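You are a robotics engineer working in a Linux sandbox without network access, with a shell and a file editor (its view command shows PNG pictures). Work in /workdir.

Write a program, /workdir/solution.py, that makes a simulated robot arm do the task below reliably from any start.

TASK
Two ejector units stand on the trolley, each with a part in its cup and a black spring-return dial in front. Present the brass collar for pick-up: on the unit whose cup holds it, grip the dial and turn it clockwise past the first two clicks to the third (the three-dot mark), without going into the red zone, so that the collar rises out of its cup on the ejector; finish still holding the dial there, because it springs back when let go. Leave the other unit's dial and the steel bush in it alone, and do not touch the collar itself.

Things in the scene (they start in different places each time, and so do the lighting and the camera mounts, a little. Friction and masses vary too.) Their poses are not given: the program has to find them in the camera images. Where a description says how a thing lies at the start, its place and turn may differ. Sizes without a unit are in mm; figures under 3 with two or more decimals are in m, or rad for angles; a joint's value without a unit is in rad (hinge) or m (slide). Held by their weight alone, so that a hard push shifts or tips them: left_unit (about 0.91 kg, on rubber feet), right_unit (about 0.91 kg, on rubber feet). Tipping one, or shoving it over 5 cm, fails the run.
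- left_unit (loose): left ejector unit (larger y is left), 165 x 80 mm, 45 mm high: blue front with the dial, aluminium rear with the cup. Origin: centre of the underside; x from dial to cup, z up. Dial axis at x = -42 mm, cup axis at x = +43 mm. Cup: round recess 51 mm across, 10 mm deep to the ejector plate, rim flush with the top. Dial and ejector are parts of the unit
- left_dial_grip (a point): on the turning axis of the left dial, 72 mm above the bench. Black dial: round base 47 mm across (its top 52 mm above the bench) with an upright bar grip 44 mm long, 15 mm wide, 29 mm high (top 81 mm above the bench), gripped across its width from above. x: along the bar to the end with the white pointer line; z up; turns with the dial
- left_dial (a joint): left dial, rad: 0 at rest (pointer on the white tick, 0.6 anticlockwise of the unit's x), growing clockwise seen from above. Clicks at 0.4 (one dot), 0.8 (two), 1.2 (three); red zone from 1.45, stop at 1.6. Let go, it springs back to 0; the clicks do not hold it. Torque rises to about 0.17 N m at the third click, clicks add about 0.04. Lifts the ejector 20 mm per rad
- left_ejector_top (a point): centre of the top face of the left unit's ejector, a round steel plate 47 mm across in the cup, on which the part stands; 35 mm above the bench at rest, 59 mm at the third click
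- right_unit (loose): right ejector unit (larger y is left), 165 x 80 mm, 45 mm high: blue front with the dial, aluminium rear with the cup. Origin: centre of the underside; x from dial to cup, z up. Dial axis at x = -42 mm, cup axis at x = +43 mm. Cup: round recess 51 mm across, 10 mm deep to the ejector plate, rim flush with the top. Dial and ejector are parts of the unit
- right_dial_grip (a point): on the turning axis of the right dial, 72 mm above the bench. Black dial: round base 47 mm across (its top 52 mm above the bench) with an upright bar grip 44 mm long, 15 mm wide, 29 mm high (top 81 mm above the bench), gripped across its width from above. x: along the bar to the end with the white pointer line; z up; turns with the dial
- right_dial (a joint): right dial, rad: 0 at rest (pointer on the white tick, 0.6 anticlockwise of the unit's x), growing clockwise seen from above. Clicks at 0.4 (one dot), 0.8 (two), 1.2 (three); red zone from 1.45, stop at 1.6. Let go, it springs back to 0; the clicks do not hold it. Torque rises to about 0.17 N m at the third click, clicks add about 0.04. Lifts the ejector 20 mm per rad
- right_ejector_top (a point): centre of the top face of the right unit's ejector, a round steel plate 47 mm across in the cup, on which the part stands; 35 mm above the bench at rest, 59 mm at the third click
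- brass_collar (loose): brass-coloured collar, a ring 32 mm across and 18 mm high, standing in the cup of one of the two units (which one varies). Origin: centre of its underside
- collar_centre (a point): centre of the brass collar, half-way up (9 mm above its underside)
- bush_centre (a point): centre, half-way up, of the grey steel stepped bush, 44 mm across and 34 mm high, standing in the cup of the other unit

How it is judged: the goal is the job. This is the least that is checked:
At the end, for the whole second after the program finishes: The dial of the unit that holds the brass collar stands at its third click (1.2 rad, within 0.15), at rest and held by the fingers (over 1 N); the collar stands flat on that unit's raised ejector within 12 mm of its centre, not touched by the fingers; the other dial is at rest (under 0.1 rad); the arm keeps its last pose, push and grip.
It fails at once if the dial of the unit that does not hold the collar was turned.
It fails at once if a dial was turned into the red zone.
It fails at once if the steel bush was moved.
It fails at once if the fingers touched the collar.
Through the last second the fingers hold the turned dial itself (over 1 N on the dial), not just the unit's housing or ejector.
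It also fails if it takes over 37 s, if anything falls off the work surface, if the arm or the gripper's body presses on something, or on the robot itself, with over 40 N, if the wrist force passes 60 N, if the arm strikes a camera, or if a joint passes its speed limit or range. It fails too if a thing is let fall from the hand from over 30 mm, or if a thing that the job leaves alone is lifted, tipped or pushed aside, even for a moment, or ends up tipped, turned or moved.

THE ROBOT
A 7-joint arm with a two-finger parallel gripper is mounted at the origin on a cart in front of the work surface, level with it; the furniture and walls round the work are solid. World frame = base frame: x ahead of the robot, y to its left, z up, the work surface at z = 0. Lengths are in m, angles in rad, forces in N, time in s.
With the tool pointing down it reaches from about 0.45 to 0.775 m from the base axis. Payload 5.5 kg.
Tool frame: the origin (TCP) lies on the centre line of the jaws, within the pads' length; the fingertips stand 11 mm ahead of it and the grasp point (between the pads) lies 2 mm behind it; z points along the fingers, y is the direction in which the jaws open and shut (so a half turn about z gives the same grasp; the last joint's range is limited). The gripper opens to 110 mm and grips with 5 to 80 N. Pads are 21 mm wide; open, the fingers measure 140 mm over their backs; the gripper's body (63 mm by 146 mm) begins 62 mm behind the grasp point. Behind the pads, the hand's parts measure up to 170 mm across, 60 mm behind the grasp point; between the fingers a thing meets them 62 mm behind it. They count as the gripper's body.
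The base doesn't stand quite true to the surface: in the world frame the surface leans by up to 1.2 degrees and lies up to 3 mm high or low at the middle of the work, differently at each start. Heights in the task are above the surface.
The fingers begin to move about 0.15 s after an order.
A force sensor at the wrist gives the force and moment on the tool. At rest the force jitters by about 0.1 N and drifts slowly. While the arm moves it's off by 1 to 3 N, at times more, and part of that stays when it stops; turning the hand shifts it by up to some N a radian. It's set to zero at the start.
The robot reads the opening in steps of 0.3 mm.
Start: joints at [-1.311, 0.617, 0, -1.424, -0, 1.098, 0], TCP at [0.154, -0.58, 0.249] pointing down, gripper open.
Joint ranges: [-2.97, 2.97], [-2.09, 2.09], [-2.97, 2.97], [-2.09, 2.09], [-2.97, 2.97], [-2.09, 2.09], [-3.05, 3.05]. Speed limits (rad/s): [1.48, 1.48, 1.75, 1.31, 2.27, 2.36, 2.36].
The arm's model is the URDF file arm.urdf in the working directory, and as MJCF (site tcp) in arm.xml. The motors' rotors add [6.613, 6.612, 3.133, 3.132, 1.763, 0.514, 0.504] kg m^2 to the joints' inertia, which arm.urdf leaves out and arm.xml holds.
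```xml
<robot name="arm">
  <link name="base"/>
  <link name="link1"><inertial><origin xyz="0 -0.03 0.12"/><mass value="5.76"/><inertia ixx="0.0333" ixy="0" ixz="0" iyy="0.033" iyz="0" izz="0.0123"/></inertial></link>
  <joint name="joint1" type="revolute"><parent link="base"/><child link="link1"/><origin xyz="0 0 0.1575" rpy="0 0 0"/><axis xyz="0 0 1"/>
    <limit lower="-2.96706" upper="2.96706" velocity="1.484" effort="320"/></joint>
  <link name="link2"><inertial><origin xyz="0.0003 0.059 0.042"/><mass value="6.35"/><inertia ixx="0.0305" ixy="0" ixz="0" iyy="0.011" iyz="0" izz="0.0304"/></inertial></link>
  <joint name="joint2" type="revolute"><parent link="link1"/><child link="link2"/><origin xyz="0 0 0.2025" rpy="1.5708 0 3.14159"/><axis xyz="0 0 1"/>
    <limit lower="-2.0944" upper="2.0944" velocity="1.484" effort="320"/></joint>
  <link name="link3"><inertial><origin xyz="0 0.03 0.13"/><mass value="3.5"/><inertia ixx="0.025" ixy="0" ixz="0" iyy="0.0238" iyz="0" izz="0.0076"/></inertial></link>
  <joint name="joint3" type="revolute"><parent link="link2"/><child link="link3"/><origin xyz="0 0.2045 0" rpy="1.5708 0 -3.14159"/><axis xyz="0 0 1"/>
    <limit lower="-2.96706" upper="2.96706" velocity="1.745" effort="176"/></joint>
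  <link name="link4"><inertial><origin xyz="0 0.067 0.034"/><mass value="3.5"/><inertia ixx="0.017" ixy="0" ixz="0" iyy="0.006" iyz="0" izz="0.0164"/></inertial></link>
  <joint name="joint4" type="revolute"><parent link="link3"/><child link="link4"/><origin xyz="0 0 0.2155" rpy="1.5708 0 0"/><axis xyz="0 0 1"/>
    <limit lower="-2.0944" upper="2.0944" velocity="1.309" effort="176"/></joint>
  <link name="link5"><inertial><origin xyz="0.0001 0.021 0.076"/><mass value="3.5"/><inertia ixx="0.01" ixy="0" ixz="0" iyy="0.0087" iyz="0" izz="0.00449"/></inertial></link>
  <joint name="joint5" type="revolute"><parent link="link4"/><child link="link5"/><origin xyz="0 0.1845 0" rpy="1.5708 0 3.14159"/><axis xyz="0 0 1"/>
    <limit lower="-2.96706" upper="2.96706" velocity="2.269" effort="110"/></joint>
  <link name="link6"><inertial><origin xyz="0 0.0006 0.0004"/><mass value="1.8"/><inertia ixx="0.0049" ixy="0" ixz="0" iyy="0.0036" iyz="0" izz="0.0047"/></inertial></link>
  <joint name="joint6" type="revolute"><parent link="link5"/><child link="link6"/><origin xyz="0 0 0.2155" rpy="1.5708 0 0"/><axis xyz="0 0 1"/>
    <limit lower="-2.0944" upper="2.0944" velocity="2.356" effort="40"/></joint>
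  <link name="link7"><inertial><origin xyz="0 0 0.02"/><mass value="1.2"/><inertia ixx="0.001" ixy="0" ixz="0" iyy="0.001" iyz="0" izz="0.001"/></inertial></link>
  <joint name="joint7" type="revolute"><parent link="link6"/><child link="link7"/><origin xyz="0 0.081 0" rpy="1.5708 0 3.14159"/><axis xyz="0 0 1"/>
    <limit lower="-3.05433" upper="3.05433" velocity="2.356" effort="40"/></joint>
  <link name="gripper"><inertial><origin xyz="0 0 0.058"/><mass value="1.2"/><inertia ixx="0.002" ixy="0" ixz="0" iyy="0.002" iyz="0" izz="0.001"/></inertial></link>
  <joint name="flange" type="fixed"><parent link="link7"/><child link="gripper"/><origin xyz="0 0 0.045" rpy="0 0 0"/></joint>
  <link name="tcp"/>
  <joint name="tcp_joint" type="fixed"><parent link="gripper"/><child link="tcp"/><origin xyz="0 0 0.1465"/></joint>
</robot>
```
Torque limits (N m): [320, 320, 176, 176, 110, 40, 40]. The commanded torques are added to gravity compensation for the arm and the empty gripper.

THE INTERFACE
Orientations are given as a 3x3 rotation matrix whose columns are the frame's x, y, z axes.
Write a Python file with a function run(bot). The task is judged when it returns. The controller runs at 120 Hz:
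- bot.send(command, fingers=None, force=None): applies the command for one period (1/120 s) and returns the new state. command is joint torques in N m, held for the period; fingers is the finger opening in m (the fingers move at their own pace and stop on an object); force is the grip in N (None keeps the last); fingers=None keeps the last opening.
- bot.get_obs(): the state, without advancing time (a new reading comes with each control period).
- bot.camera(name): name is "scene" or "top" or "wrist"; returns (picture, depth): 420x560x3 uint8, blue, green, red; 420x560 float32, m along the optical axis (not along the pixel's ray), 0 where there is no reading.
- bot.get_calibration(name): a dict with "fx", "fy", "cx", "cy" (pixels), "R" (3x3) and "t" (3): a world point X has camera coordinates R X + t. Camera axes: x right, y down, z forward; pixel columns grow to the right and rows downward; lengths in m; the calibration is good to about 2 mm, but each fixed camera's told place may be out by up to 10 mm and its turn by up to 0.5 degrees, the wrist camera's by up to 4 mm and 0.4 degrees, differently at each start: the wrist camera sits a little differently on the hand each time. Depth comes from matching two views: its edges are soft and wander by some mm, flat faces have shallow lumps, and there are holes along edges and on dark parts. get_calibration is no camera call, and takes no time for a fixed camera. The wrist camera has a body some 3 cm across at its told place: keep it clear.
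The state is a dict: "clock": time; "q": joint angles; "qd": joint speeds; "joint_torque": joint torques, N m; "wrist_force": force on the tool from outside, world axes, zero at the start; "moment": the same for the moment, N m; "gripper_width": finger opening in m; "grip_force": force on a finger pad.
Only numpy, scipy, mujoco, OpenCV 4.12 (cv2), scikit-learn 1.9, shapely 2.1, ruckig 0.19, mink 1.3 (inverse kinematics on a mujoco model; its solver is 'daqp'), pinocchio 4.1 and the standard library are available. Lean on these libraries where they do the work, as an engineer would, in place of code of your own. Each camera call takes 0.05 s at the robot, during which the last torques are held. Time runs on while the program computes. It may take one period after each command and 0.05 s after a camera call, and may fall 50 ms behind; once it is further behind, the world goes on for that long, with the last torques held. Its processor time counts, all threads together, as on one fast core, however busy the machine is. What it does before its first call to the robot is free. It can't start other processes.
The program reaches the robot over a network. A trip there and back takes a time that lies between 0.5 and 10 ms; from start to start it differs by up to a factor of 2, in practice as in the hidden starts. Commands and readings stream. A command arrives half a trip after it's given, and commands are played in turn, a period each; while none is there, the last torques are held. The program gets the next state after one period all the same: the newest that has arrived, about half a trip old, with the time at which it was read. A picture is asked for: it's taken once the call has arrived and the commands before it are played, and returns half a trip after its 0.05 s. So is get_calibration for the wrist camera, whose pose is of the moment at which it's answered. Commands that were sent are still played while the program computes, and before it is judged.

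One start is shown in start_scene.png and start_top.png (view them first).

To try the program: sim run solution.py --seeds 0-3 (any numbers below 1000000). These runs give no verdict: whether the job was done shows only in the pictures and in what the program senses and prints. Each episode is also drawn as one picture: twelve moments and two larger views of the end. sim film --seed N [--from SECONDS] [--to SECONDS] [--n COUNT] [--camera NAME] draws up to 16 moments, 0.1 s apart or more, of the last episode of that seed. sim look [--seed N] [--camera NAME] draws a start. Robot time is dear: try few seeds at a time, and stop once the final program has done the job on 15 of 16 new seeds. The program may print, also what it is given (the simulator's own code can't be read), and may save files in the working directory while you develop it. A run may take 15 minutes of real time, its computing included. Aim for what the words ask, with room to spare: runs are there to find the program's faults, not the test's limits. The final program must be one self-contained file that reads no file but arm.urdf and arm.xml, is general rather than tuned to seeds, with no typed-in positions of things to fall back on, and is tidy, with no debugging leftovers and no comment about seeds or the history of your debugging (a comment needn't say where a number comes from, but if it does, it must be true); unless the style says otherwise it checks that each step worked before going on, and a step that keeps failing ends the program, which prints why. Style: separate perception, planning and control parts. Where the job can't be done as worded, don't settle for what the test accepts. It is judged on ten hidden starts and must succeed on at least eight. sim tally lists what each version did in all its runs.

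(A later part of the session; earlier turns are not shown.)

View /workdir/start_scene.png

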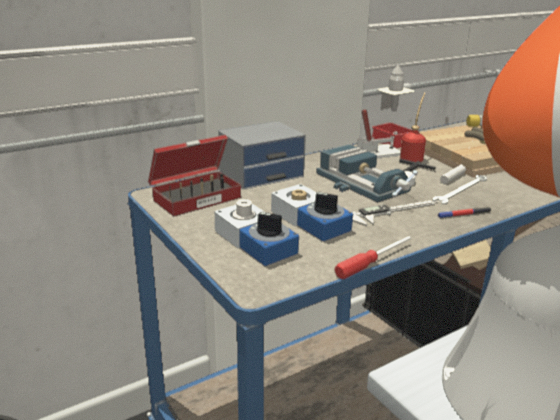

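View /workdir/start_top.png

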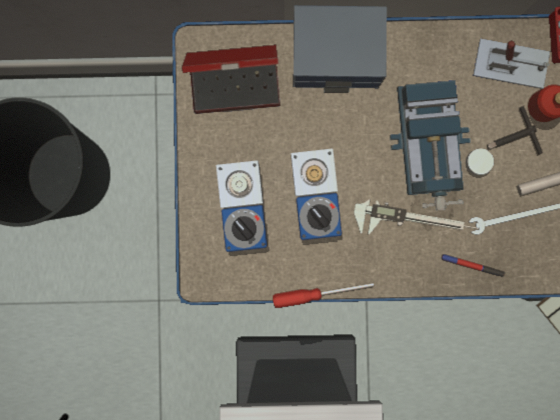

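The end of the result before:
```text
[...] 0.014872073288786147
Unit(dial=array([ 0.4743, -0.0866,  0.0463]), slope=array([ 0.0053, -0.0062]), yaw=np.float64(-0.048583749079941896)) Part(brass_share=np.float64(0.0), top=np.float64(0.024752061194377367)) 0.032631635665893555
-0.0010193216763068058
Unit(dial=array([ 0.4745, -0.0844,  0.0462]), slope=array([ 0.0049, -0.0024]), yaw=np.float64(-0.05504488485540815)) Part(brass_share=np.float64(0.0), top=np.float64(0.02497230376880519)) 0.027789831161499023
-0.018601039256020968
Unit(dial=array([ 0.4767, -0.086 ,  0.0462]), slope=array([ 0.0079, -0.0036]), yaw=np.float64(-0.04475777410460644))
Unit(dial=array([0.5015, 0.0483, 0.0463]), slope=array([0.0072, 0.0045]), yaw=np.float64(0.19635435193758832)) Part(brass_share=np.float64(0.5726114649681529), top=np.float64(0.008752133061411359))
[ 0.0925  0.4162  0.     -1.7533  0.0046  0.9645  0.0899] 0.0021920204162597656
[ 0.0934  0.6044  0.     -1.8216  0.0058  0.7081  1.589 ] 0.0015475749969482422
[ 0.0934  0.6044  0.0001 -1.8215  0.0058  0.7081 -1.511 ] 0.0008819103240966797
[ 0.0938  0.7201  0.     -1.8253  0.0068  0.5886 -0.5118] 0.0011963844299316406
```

```bash
cd /workdir; cat solution.py devtail.py > dev.py; sim run dev.py --seeds 1-2
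```

```text
seed 1: ran (19.47 s, 0.12 s of it while the program computed)
  peaks (forces smoothed over 0.04 s; joint_speed as a share of its limit): {'wrist_N': 4.03, 'joint_speed': 0.75}
  printed:
    cup: 40% brass, top 8.8 mm above the rim
    dial at [0.5028 0.0466 0.0456], unit yaw 0.174, pointer at -0.012
    trying again: the red mark on the dial's scale is not visible
    dial reads 1.120 rad, collar raised 23.4 mm
    dial reads 1.197 rad, collar raised 25.1 mm
    holding the dial at the third click with the collar raised
    data/r_01.pkl
seed 2: ran (19.17 s, 0.29 s of it while the program computed)
  peaks (forces smoothed over 0.04 s; joint_speed as a share of its limit): {'wrist_N': 4.96, 'joint_speed': 0.75}
  printed:
    cup: 58% brass, top 8.8 mm above the rim
    dial at [ 0.514  -0.1037  0.0404], unit yaw -0.196, pointer at -0.044
    dial reads 1.110 rad, collar raised 23.5 mm
    dial reads 1.203 rad, collar raised 25.2 mm
    holding the dial at the third click with the collar raised
    data/r_00.pkl
seed 1 drawn, picture: /workdir/pics/film_4_1.png
seed 2 drawn, picture: /workdir/pics/film_4_2.png
2 run
```

View /workdir/pics/film_4_1.png

```bash
cd /workdir; cat > an3.py <<'E'
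import pickle,numpy as np,cv2,sys
np.set_printoptions(precision=3,suppress=True,linewidth=200)
rows=[]
for f in sys.argv[1:]:
    d=pickle.load(open(f,'rb'));V=d['views'];print(len(V))
    rows.append(np.hstack([V[5][1],V[-2][1],V[-1][1]]))
cv2.imwrite('pics/z.png',np.vstack(rows))
import mujoco
m=mujoco.MjModel.from_xml_path('arm.xml');D=mujoco.MjData(m)
for l in d['log'][::10]:
    if l['clock']>10.5:
        D.qpos[:]=l['q'];mujoco.mj_kinematics(m,D)
        print('%.2f'%l['clock'],(D.site_xpos[0]*1000).round(2),'%.3f %.4f %.1f'%(l['q'][6],l['gripper_width'],l['grip_force']),l['wrist_force'].round(1),l['moment'].round(2))
E
python an3.py data/r_00.pkl data/r_01.pkl
```

View /workdir/pics/z.png

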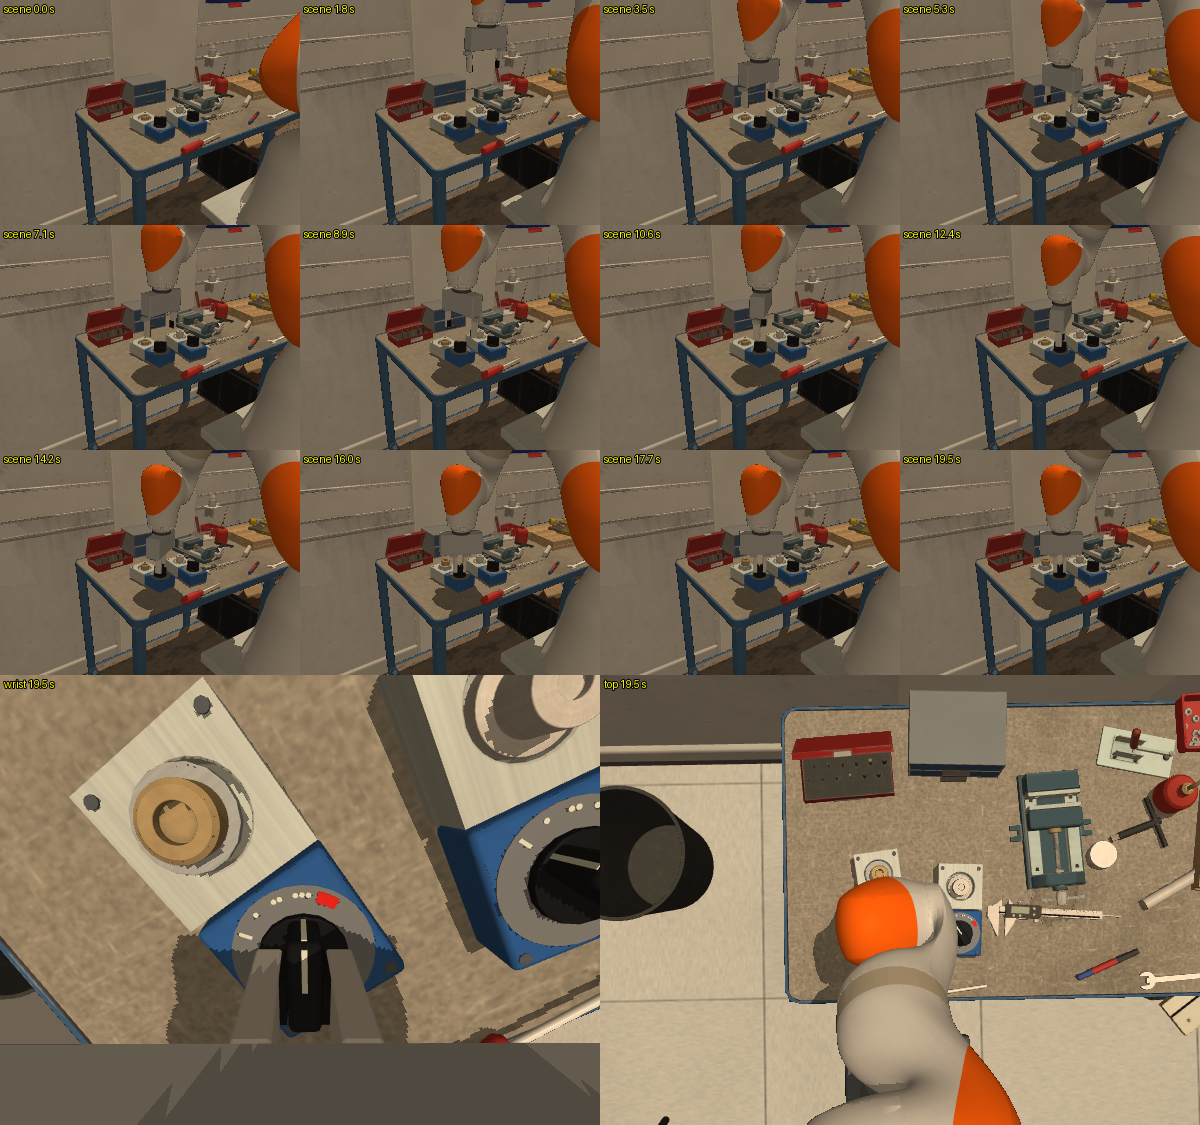

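```text
9
10
10.55 [500.8   48.66 130.61] -0.676 0.1099 0.0 [ 0.2  1.8 -0. ] [-0.   -0.01 -0.02]
10.63 [500.82  48.65 130.63] -0.677 0.1099 0.0 [ 0.   1.9 -0.2] [-0.    0.03 -0.03]
10.77 [500.81  48.66 130.6 ] -0.677 0.1099 0.0 [ 0.2  1.7 -0.1] [ 0.   -0.   -0.01]
10.91 [500.82  48.73 130.6 ] -0.678 0.1099 0.0 [ 0.2  2.  -0.2] [ 0.01  0.   -0.01]
10.99 [500.83  48.72 130.63] -0.678 0.1099 0.0 [ 0.3  1.8 -0.2] [ 0.    0.   -0.03]
11.07 [500.85  48.66 130.06] -0.678 0.1099 0.0 [-0.4  2.   1.8] [-0.01  0.01 -0.03]
11.16 [501.16  48.27 125.94] -0.676 0.1085 0.0 [0.  1.8 1.2] [ 0.01  0.01 -0.02]
11.24 [501.65  47.57 118.2 ] -0.672 0.0840 0.0 [-0.1  2.7  0.5] [ 0.02  0.01 -0.02]
11.32 [502.05  46.85 110.5 ] -0.669 0.0525 0.0 [-0.1  2.7 -1. ] [-0.    0.   -0.04]
11.41 [502.23  46.45 106.3 ] -0.667 0.0420 0.0 [ 0.3  1.8 -1.8] [-0.    0.01 -0.03]
11.49 [502.34  46.41 105.73] -0.667 0.0403 0.0 [0.  1.7 0.1] [ 0.02 -0.   -0.02]
11.57 [502.36  46.38 105.67] -0.667 0.0399 0.0 [0.1 1.6 0.3] [ 0.01 -0.   -0.02]
11.66 [502.34  46.4  105.58] -0.667 0.0399 0.0 [0.  1.7 0.2] [ 0.01  0.01 -0.03]
11.74 [502.34  46.41 105.55] -0.667 0.0399 0.0 [0.1 1.8 0.3] [ 0.01  0.01 -0.01]
11.82 [502.33  46.41 105.55] -0.667 0.0399 0.0 [-0.1  1.8  0. ] [ 0.03  0.01 -0.03]
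11.91 [502.33  46.39 105.56] -0.667 0.0399 0.0 [-0.1  1.9  0.2] [ 0.01  0.02 -0.02]
11.99 [502.32  46.37 105.15] -0.667 0.0399 0.0 [0.2 1.2 0.6] [ 0.02 -0.   -0.04]
12.07 [502.4   46.42 103.35] -0.667 0.0399 0.0 [0.3 2.  0.2] [ 0.01  0.03 -0.04]
12.16 [502.51  46.44 100.15] -0.667 0.0399 0.0 [0.3 2.1 0.3] [ 0.01  0.02 -0.03]
12.24 [502.6   46.44  95.6 ] -0.667 0.0399 0.0 [-0.2  2.2  0.7] [ 0.02  0.02 -0.04]
12.32 [502.66  46.45  90.65] -0.667 0.0399 0.0 [ 0.7  1.4 -0. ] [-0.    0.01 -0.03]
12.41 [502.67  46.48  85.7 ] -0.667 0.0399 0.0 [-0.3  1.6  1. ] [ 0.    0.02 -0.02]
12.49 [502.69  46.5   80.76] -0.667 0.0399 0.0 [-0.6  2.   0.8] [ 0.01  0.01 -0.02]
12.57 [502.63  46.51  76.41] -0.667 0.0399 0.0 [-0.   2.2  0.2] [ 0.03  0.01 -0.04]
12.66 [502.58  46.51  73.47] -0.667 0.0399 0.0 [-0.3  1.9  0.2] [-0.01  0.03 -0.04]
12.74 [502.57  46.49  71.92] -0.667 0.0399 0.0 [-0.6  1.5  0.2] [ 0.    0.03 -0.04]
12.82 [502.59  46.48  71.64] -0.667 0.0399 0.0 [-0.4  2.1  0.3] [-0.    0.01 -0.03]
12.91 [502.58  46.5   71.59] -0.667 0.0399 0.0 [-0.3  2.   0.1] [-0.01  0.01 -0.02]
12.99 [502.58  46.52  71.57] -0.667 0.0399 0.0 [-0.3  1.8  0.2] [-0.01  0.03 -0.03]
13.07 [502.57  46.52  71.56] -0.667 0.0399 0.0 [-0.3  1.9  0.3] [-0.01  0.01 -0.02]
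13.16 [502.57  46.52  71.58] -0.667 0.0399 0.0 [-0.5  1.7  0.3] [-0.01  0.02 -0.04]
13.24 [502.57  46.51  71.6 ] -0.667 0.0399 0.0 [-0.4  1.6  0.2] [-0.01  0.03 -0.05]
13.32 [502.57  46.51  71.61] -0.667 0.0399 0.0 [-0.2  1.9  0.1] [ 0.02  0.02 -0.02]
13.41 [502.57  46.51  71.63] -0.667 0.0399 0.0 [-0.3  1.7  0.3] [ 0.01  0.01 -0.03]
13.49 [502.56  46.5   71.62] -0.667 0.0385 0.0 [-0.3  1.9  0.3] [ 0.01  0.03 -0.02]
13.57 [502.56  46.5   71.61] -0.667 0.0150 32.7 [-0.7  1.7  0.2] [-0.01 -0.23  0.28]
13.66 [502.56  46.54  71.61] -0.667 0.0147 39.6 [-0.2  1.8  0.5] [-0.1  -0.03  0.06]
13.74 [502.56  46.54  71.61] -0.668 0.0147 39.6 [-0.1  2.   0.3] [ 0.01 -0.01  0.06]
13.82 [502.56  46.55  71.61] -0.663 0.0147 39.6 [ 0.1  2.  -0.4] [-0.03 -0.01  0.08]
13.91 [502.56  46.56  71.61] -0.640 0.0147 39.6 [-0.   1.8 -0.1] [-0.01 -0.01  0.09]
13.99 [502.56  46.59  71.61] -0.599 0.0147 39.6 [0.5 1.6 0.7] [-0.05  0.02  0.11]
14.07 [502.56  46.6   71.61] -0.550 0.0147 39.6 [0.1 2.  0.5] [0.01 0.01 0.1 ]
14.16 [502.56  46.61  71.61] -0.501 0.0147 39.6 [0.3 2.2 1.2] [-0.    0.02  0.11]
14.24 [502.56  46.62  71.61] -0.452 0.0147 39.6 [-0.   1.6  1.2] [0.01 0.01 0.07]
14.32 [502.56  46.61  71.61] -0.403 0.0147 39.6 [-0.3  2.   0.5] [0.03 0.01 0.05]
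14.41 [502.57  46.61  71.61] -0.354 0.0147 39.6 [-0.1  2.2  0.6] [0.04 0.02 0.05]
14.49 [502.57  46.62  71.61] -0.304 0.0147 39.6 [ 0.   2.3 -0.2] [0.08 0.01 0.07]
14.57 [502.57  46.64  71.61] -0.255 0.0147 39.6 [-0.2  2.3  0. ] [ 0.04 -0.01  0.1 ]
14.66 [502.56  46.76  71.61] -0.206 0.0147 39.6 [0.4 2.  0.3] [0.18 0.01 0.11]
14.74 [502.52  47.06  71.61] -0.157 0.0147 39.6 [-0.1  1.8  0.6] [0.21 0.03 0.14]
14.82 [502.46  47.44  71.61] -0.108 0.0147 39.6 [0.4 1.9 0.4] [0.2  0.01 0.15]
14.91 [502.42  47.7   71.61] -0.059 0.0147 39.6 [0.1 1.6 1. ] [0.1  0.   0.11]
14.99 [502.43  47.7   71.62] -0.010 0.0147 39.6 [0.3 1.5 0.6] [ 0.17 -0.    0.08]
15.07 [502.44  47.71  71.62] 0.039 0.0147 39.6 [0.6 1.5 0.7] [0.16 0.01 0.08]
15.16 [502.45  47.7   71.62] 0.089 0.0147 39.6 [-0.1  1.7  0.3] [0.19 0.   0.09]
15.24 [502.46  47.72  71.62] 0.138 0.0147 39.6 [0.3 1.7 0.1] [ 0.19 -0.    0.1 ]
15.32 [502.5   47.74  71.66] 0.187 0.0147 39.7 [ 0.4  1.4 -0.4] [ 0.17 -0.01  0.14]
15.41 [502.5   47.88  71.67] 0.236 0.0147 39.7 [0.6 2.1 0.8] [0.31 0.02 0.15]
15.49 [502.48  48.19  71.69] 0.285 0.0147 39.7 [0.1 2.  0.4] [ 0.33 -0.01  0.15]
15.57 [502.45  48.55  71.69] 0.334 0.0147 39.7 [-0.5  2.   0.1] [0.31 0.01 0.16]
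15.66 [502.45  48.74  71.7 ] 0.383 0.0147 39.6 [-0.2  2.2  0.2] [0.21 0.   0.14]
15.74 [502.48  48.7   71.72] 0.433 0.0147 39.6 [-0.   2.8 -0.2] [0.32 0.   0.11]
15.82 [502.5   48.7   71.74] 0.477 0.0147 39.6 [ 0.2  2.1 -0.1] [0.27 0.01 0.08]
15.91 [502.51  48.71  71.74] 0.504 0.0147 39.6 [-0.   2.   0.2] [0.27 0.03 0.07]
15.99 [502.53  48.71  71.76] 0.511 0.0147 39.6 [0.1 1.5 0.2] [ 0.26 -0.    0.11]
16.07 [502.52  48.71  71.75] 0.512 0.0147 39.6 [-0.1  1.6  0.4] [0.28 0.   0.11]
16.16 [502.51  48.71  71.74] 0.512 0.0147 39.6 [-0.1  1.6  0.4] [0.27 0.   0.12]
16.24 [502.52  48.71  71.75] 0.512 0.0147 39.6 [-0.2  1.6  0.6] [0.25 0.01 0.12]
16.32 [502.53  48.7   71.76] 0.512 0.0147 39.6 [0.1 1.7 0.5] [0.3  0.01 0.11]
16.46 [502.53  48.71  71.76] 0.512 0.0147 39.6 [-0.2  1.4  0.3] [0.26 0.01 0.11]
16.54 [502.52  48.71  71.75] 0.512 0.0147 39.6 [-0.2  1.6  0.6] [ 0.28 -0.01  0.14]
16.68 [502.53  48.71  71.76] 0.512 0.0147 39.6 [-0.2  1.6  0.3] [0.27 0.   0.12]
16.76 [502.53  48.71  71.76] 0.513 0.0147 39.6 [-0.   1.6  0.4] [0.26 0.01 0.12]
16.84 [502.53  48.71  71.76] 0.526 0.0147 39.6 [ 0.4  1.8 -0. ] [ 0.27 -0.    0.12]
16.93 [502.54  48.72  71.77] 0.553 0.0147 39.6 [0.6 1.7 0.6] [ 0.27 -0.03  0.13]
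17.01 [502.55  48.72  71.77] 0.580 0.0147 39.7 [0.2 1.5 0.6] [ 0.28 -0.01  0.15]
17.09 [502.54  48.73  71.77] 0.591 0.0147 39.7 [0.1 1.5 0.5] [0.26 0.   0.14]
17.18 [502.55  48.72  71.77] 0.591 0.0147 39.7 [0.2 1.8 0.5] [ 0.28 -0.02  0.15]
17.26 [502.56  48.73  71.78] 0.592 0.0147 39.7 [0.  1.5 0.4] [0.25 0.   0.15]
17.34 [502.56  48.73  71.79] 0.592 0.0147 39.7 [0.1 1.6 0.1] [0.27 0.   0.15]
17.43 [502.56  48.73  71.78] 0.592 0.0147 39.7 [0.2 1.7 0.2] [0.29 0.02 0.15]
17.51 [502.55  48.73  71.78] 0.592 0.0147 39.7 [0.2 1.7 0.1] [0.24 0.   0.15]
17.64 [502.56  48.72  71.78] 0.592 0.0147 39.7 [0.3 1.7 0.4] [0.26 0.01 0.15]
17.73 [502.56  48.73  71.78] 0.592 0.0147 39.7 [0.1 1.9 0.4] [ 0.26 -0.    0.14]
17.81 [502.56  48.73  71.78] 0.592 0.0147 39.7 [0.2 1.8 0.7] [0.27 0.02 0.14]
17.89 [502.56  48.73  71.78] 0.592 0.0147 39.7 [0.1 1.8 0.6] [0.27 0.   0.12]
17.98 [502.56  48.72  71.78] 0.592 0.0147 39.7 [0.1 1.8 0.6] [0.29 0.01 0.14]
18.06 [502.56  48.72  71.78] 0.592 0.0147 39.7 [0.3 2.  0.6] [0.29 0.02 0.15]
18.14 [502.56  48.73  71.78] 0.592 0.0147 39.7 [0.2 1.6 0.3] [ 0.27 -0.01  0.15]
```

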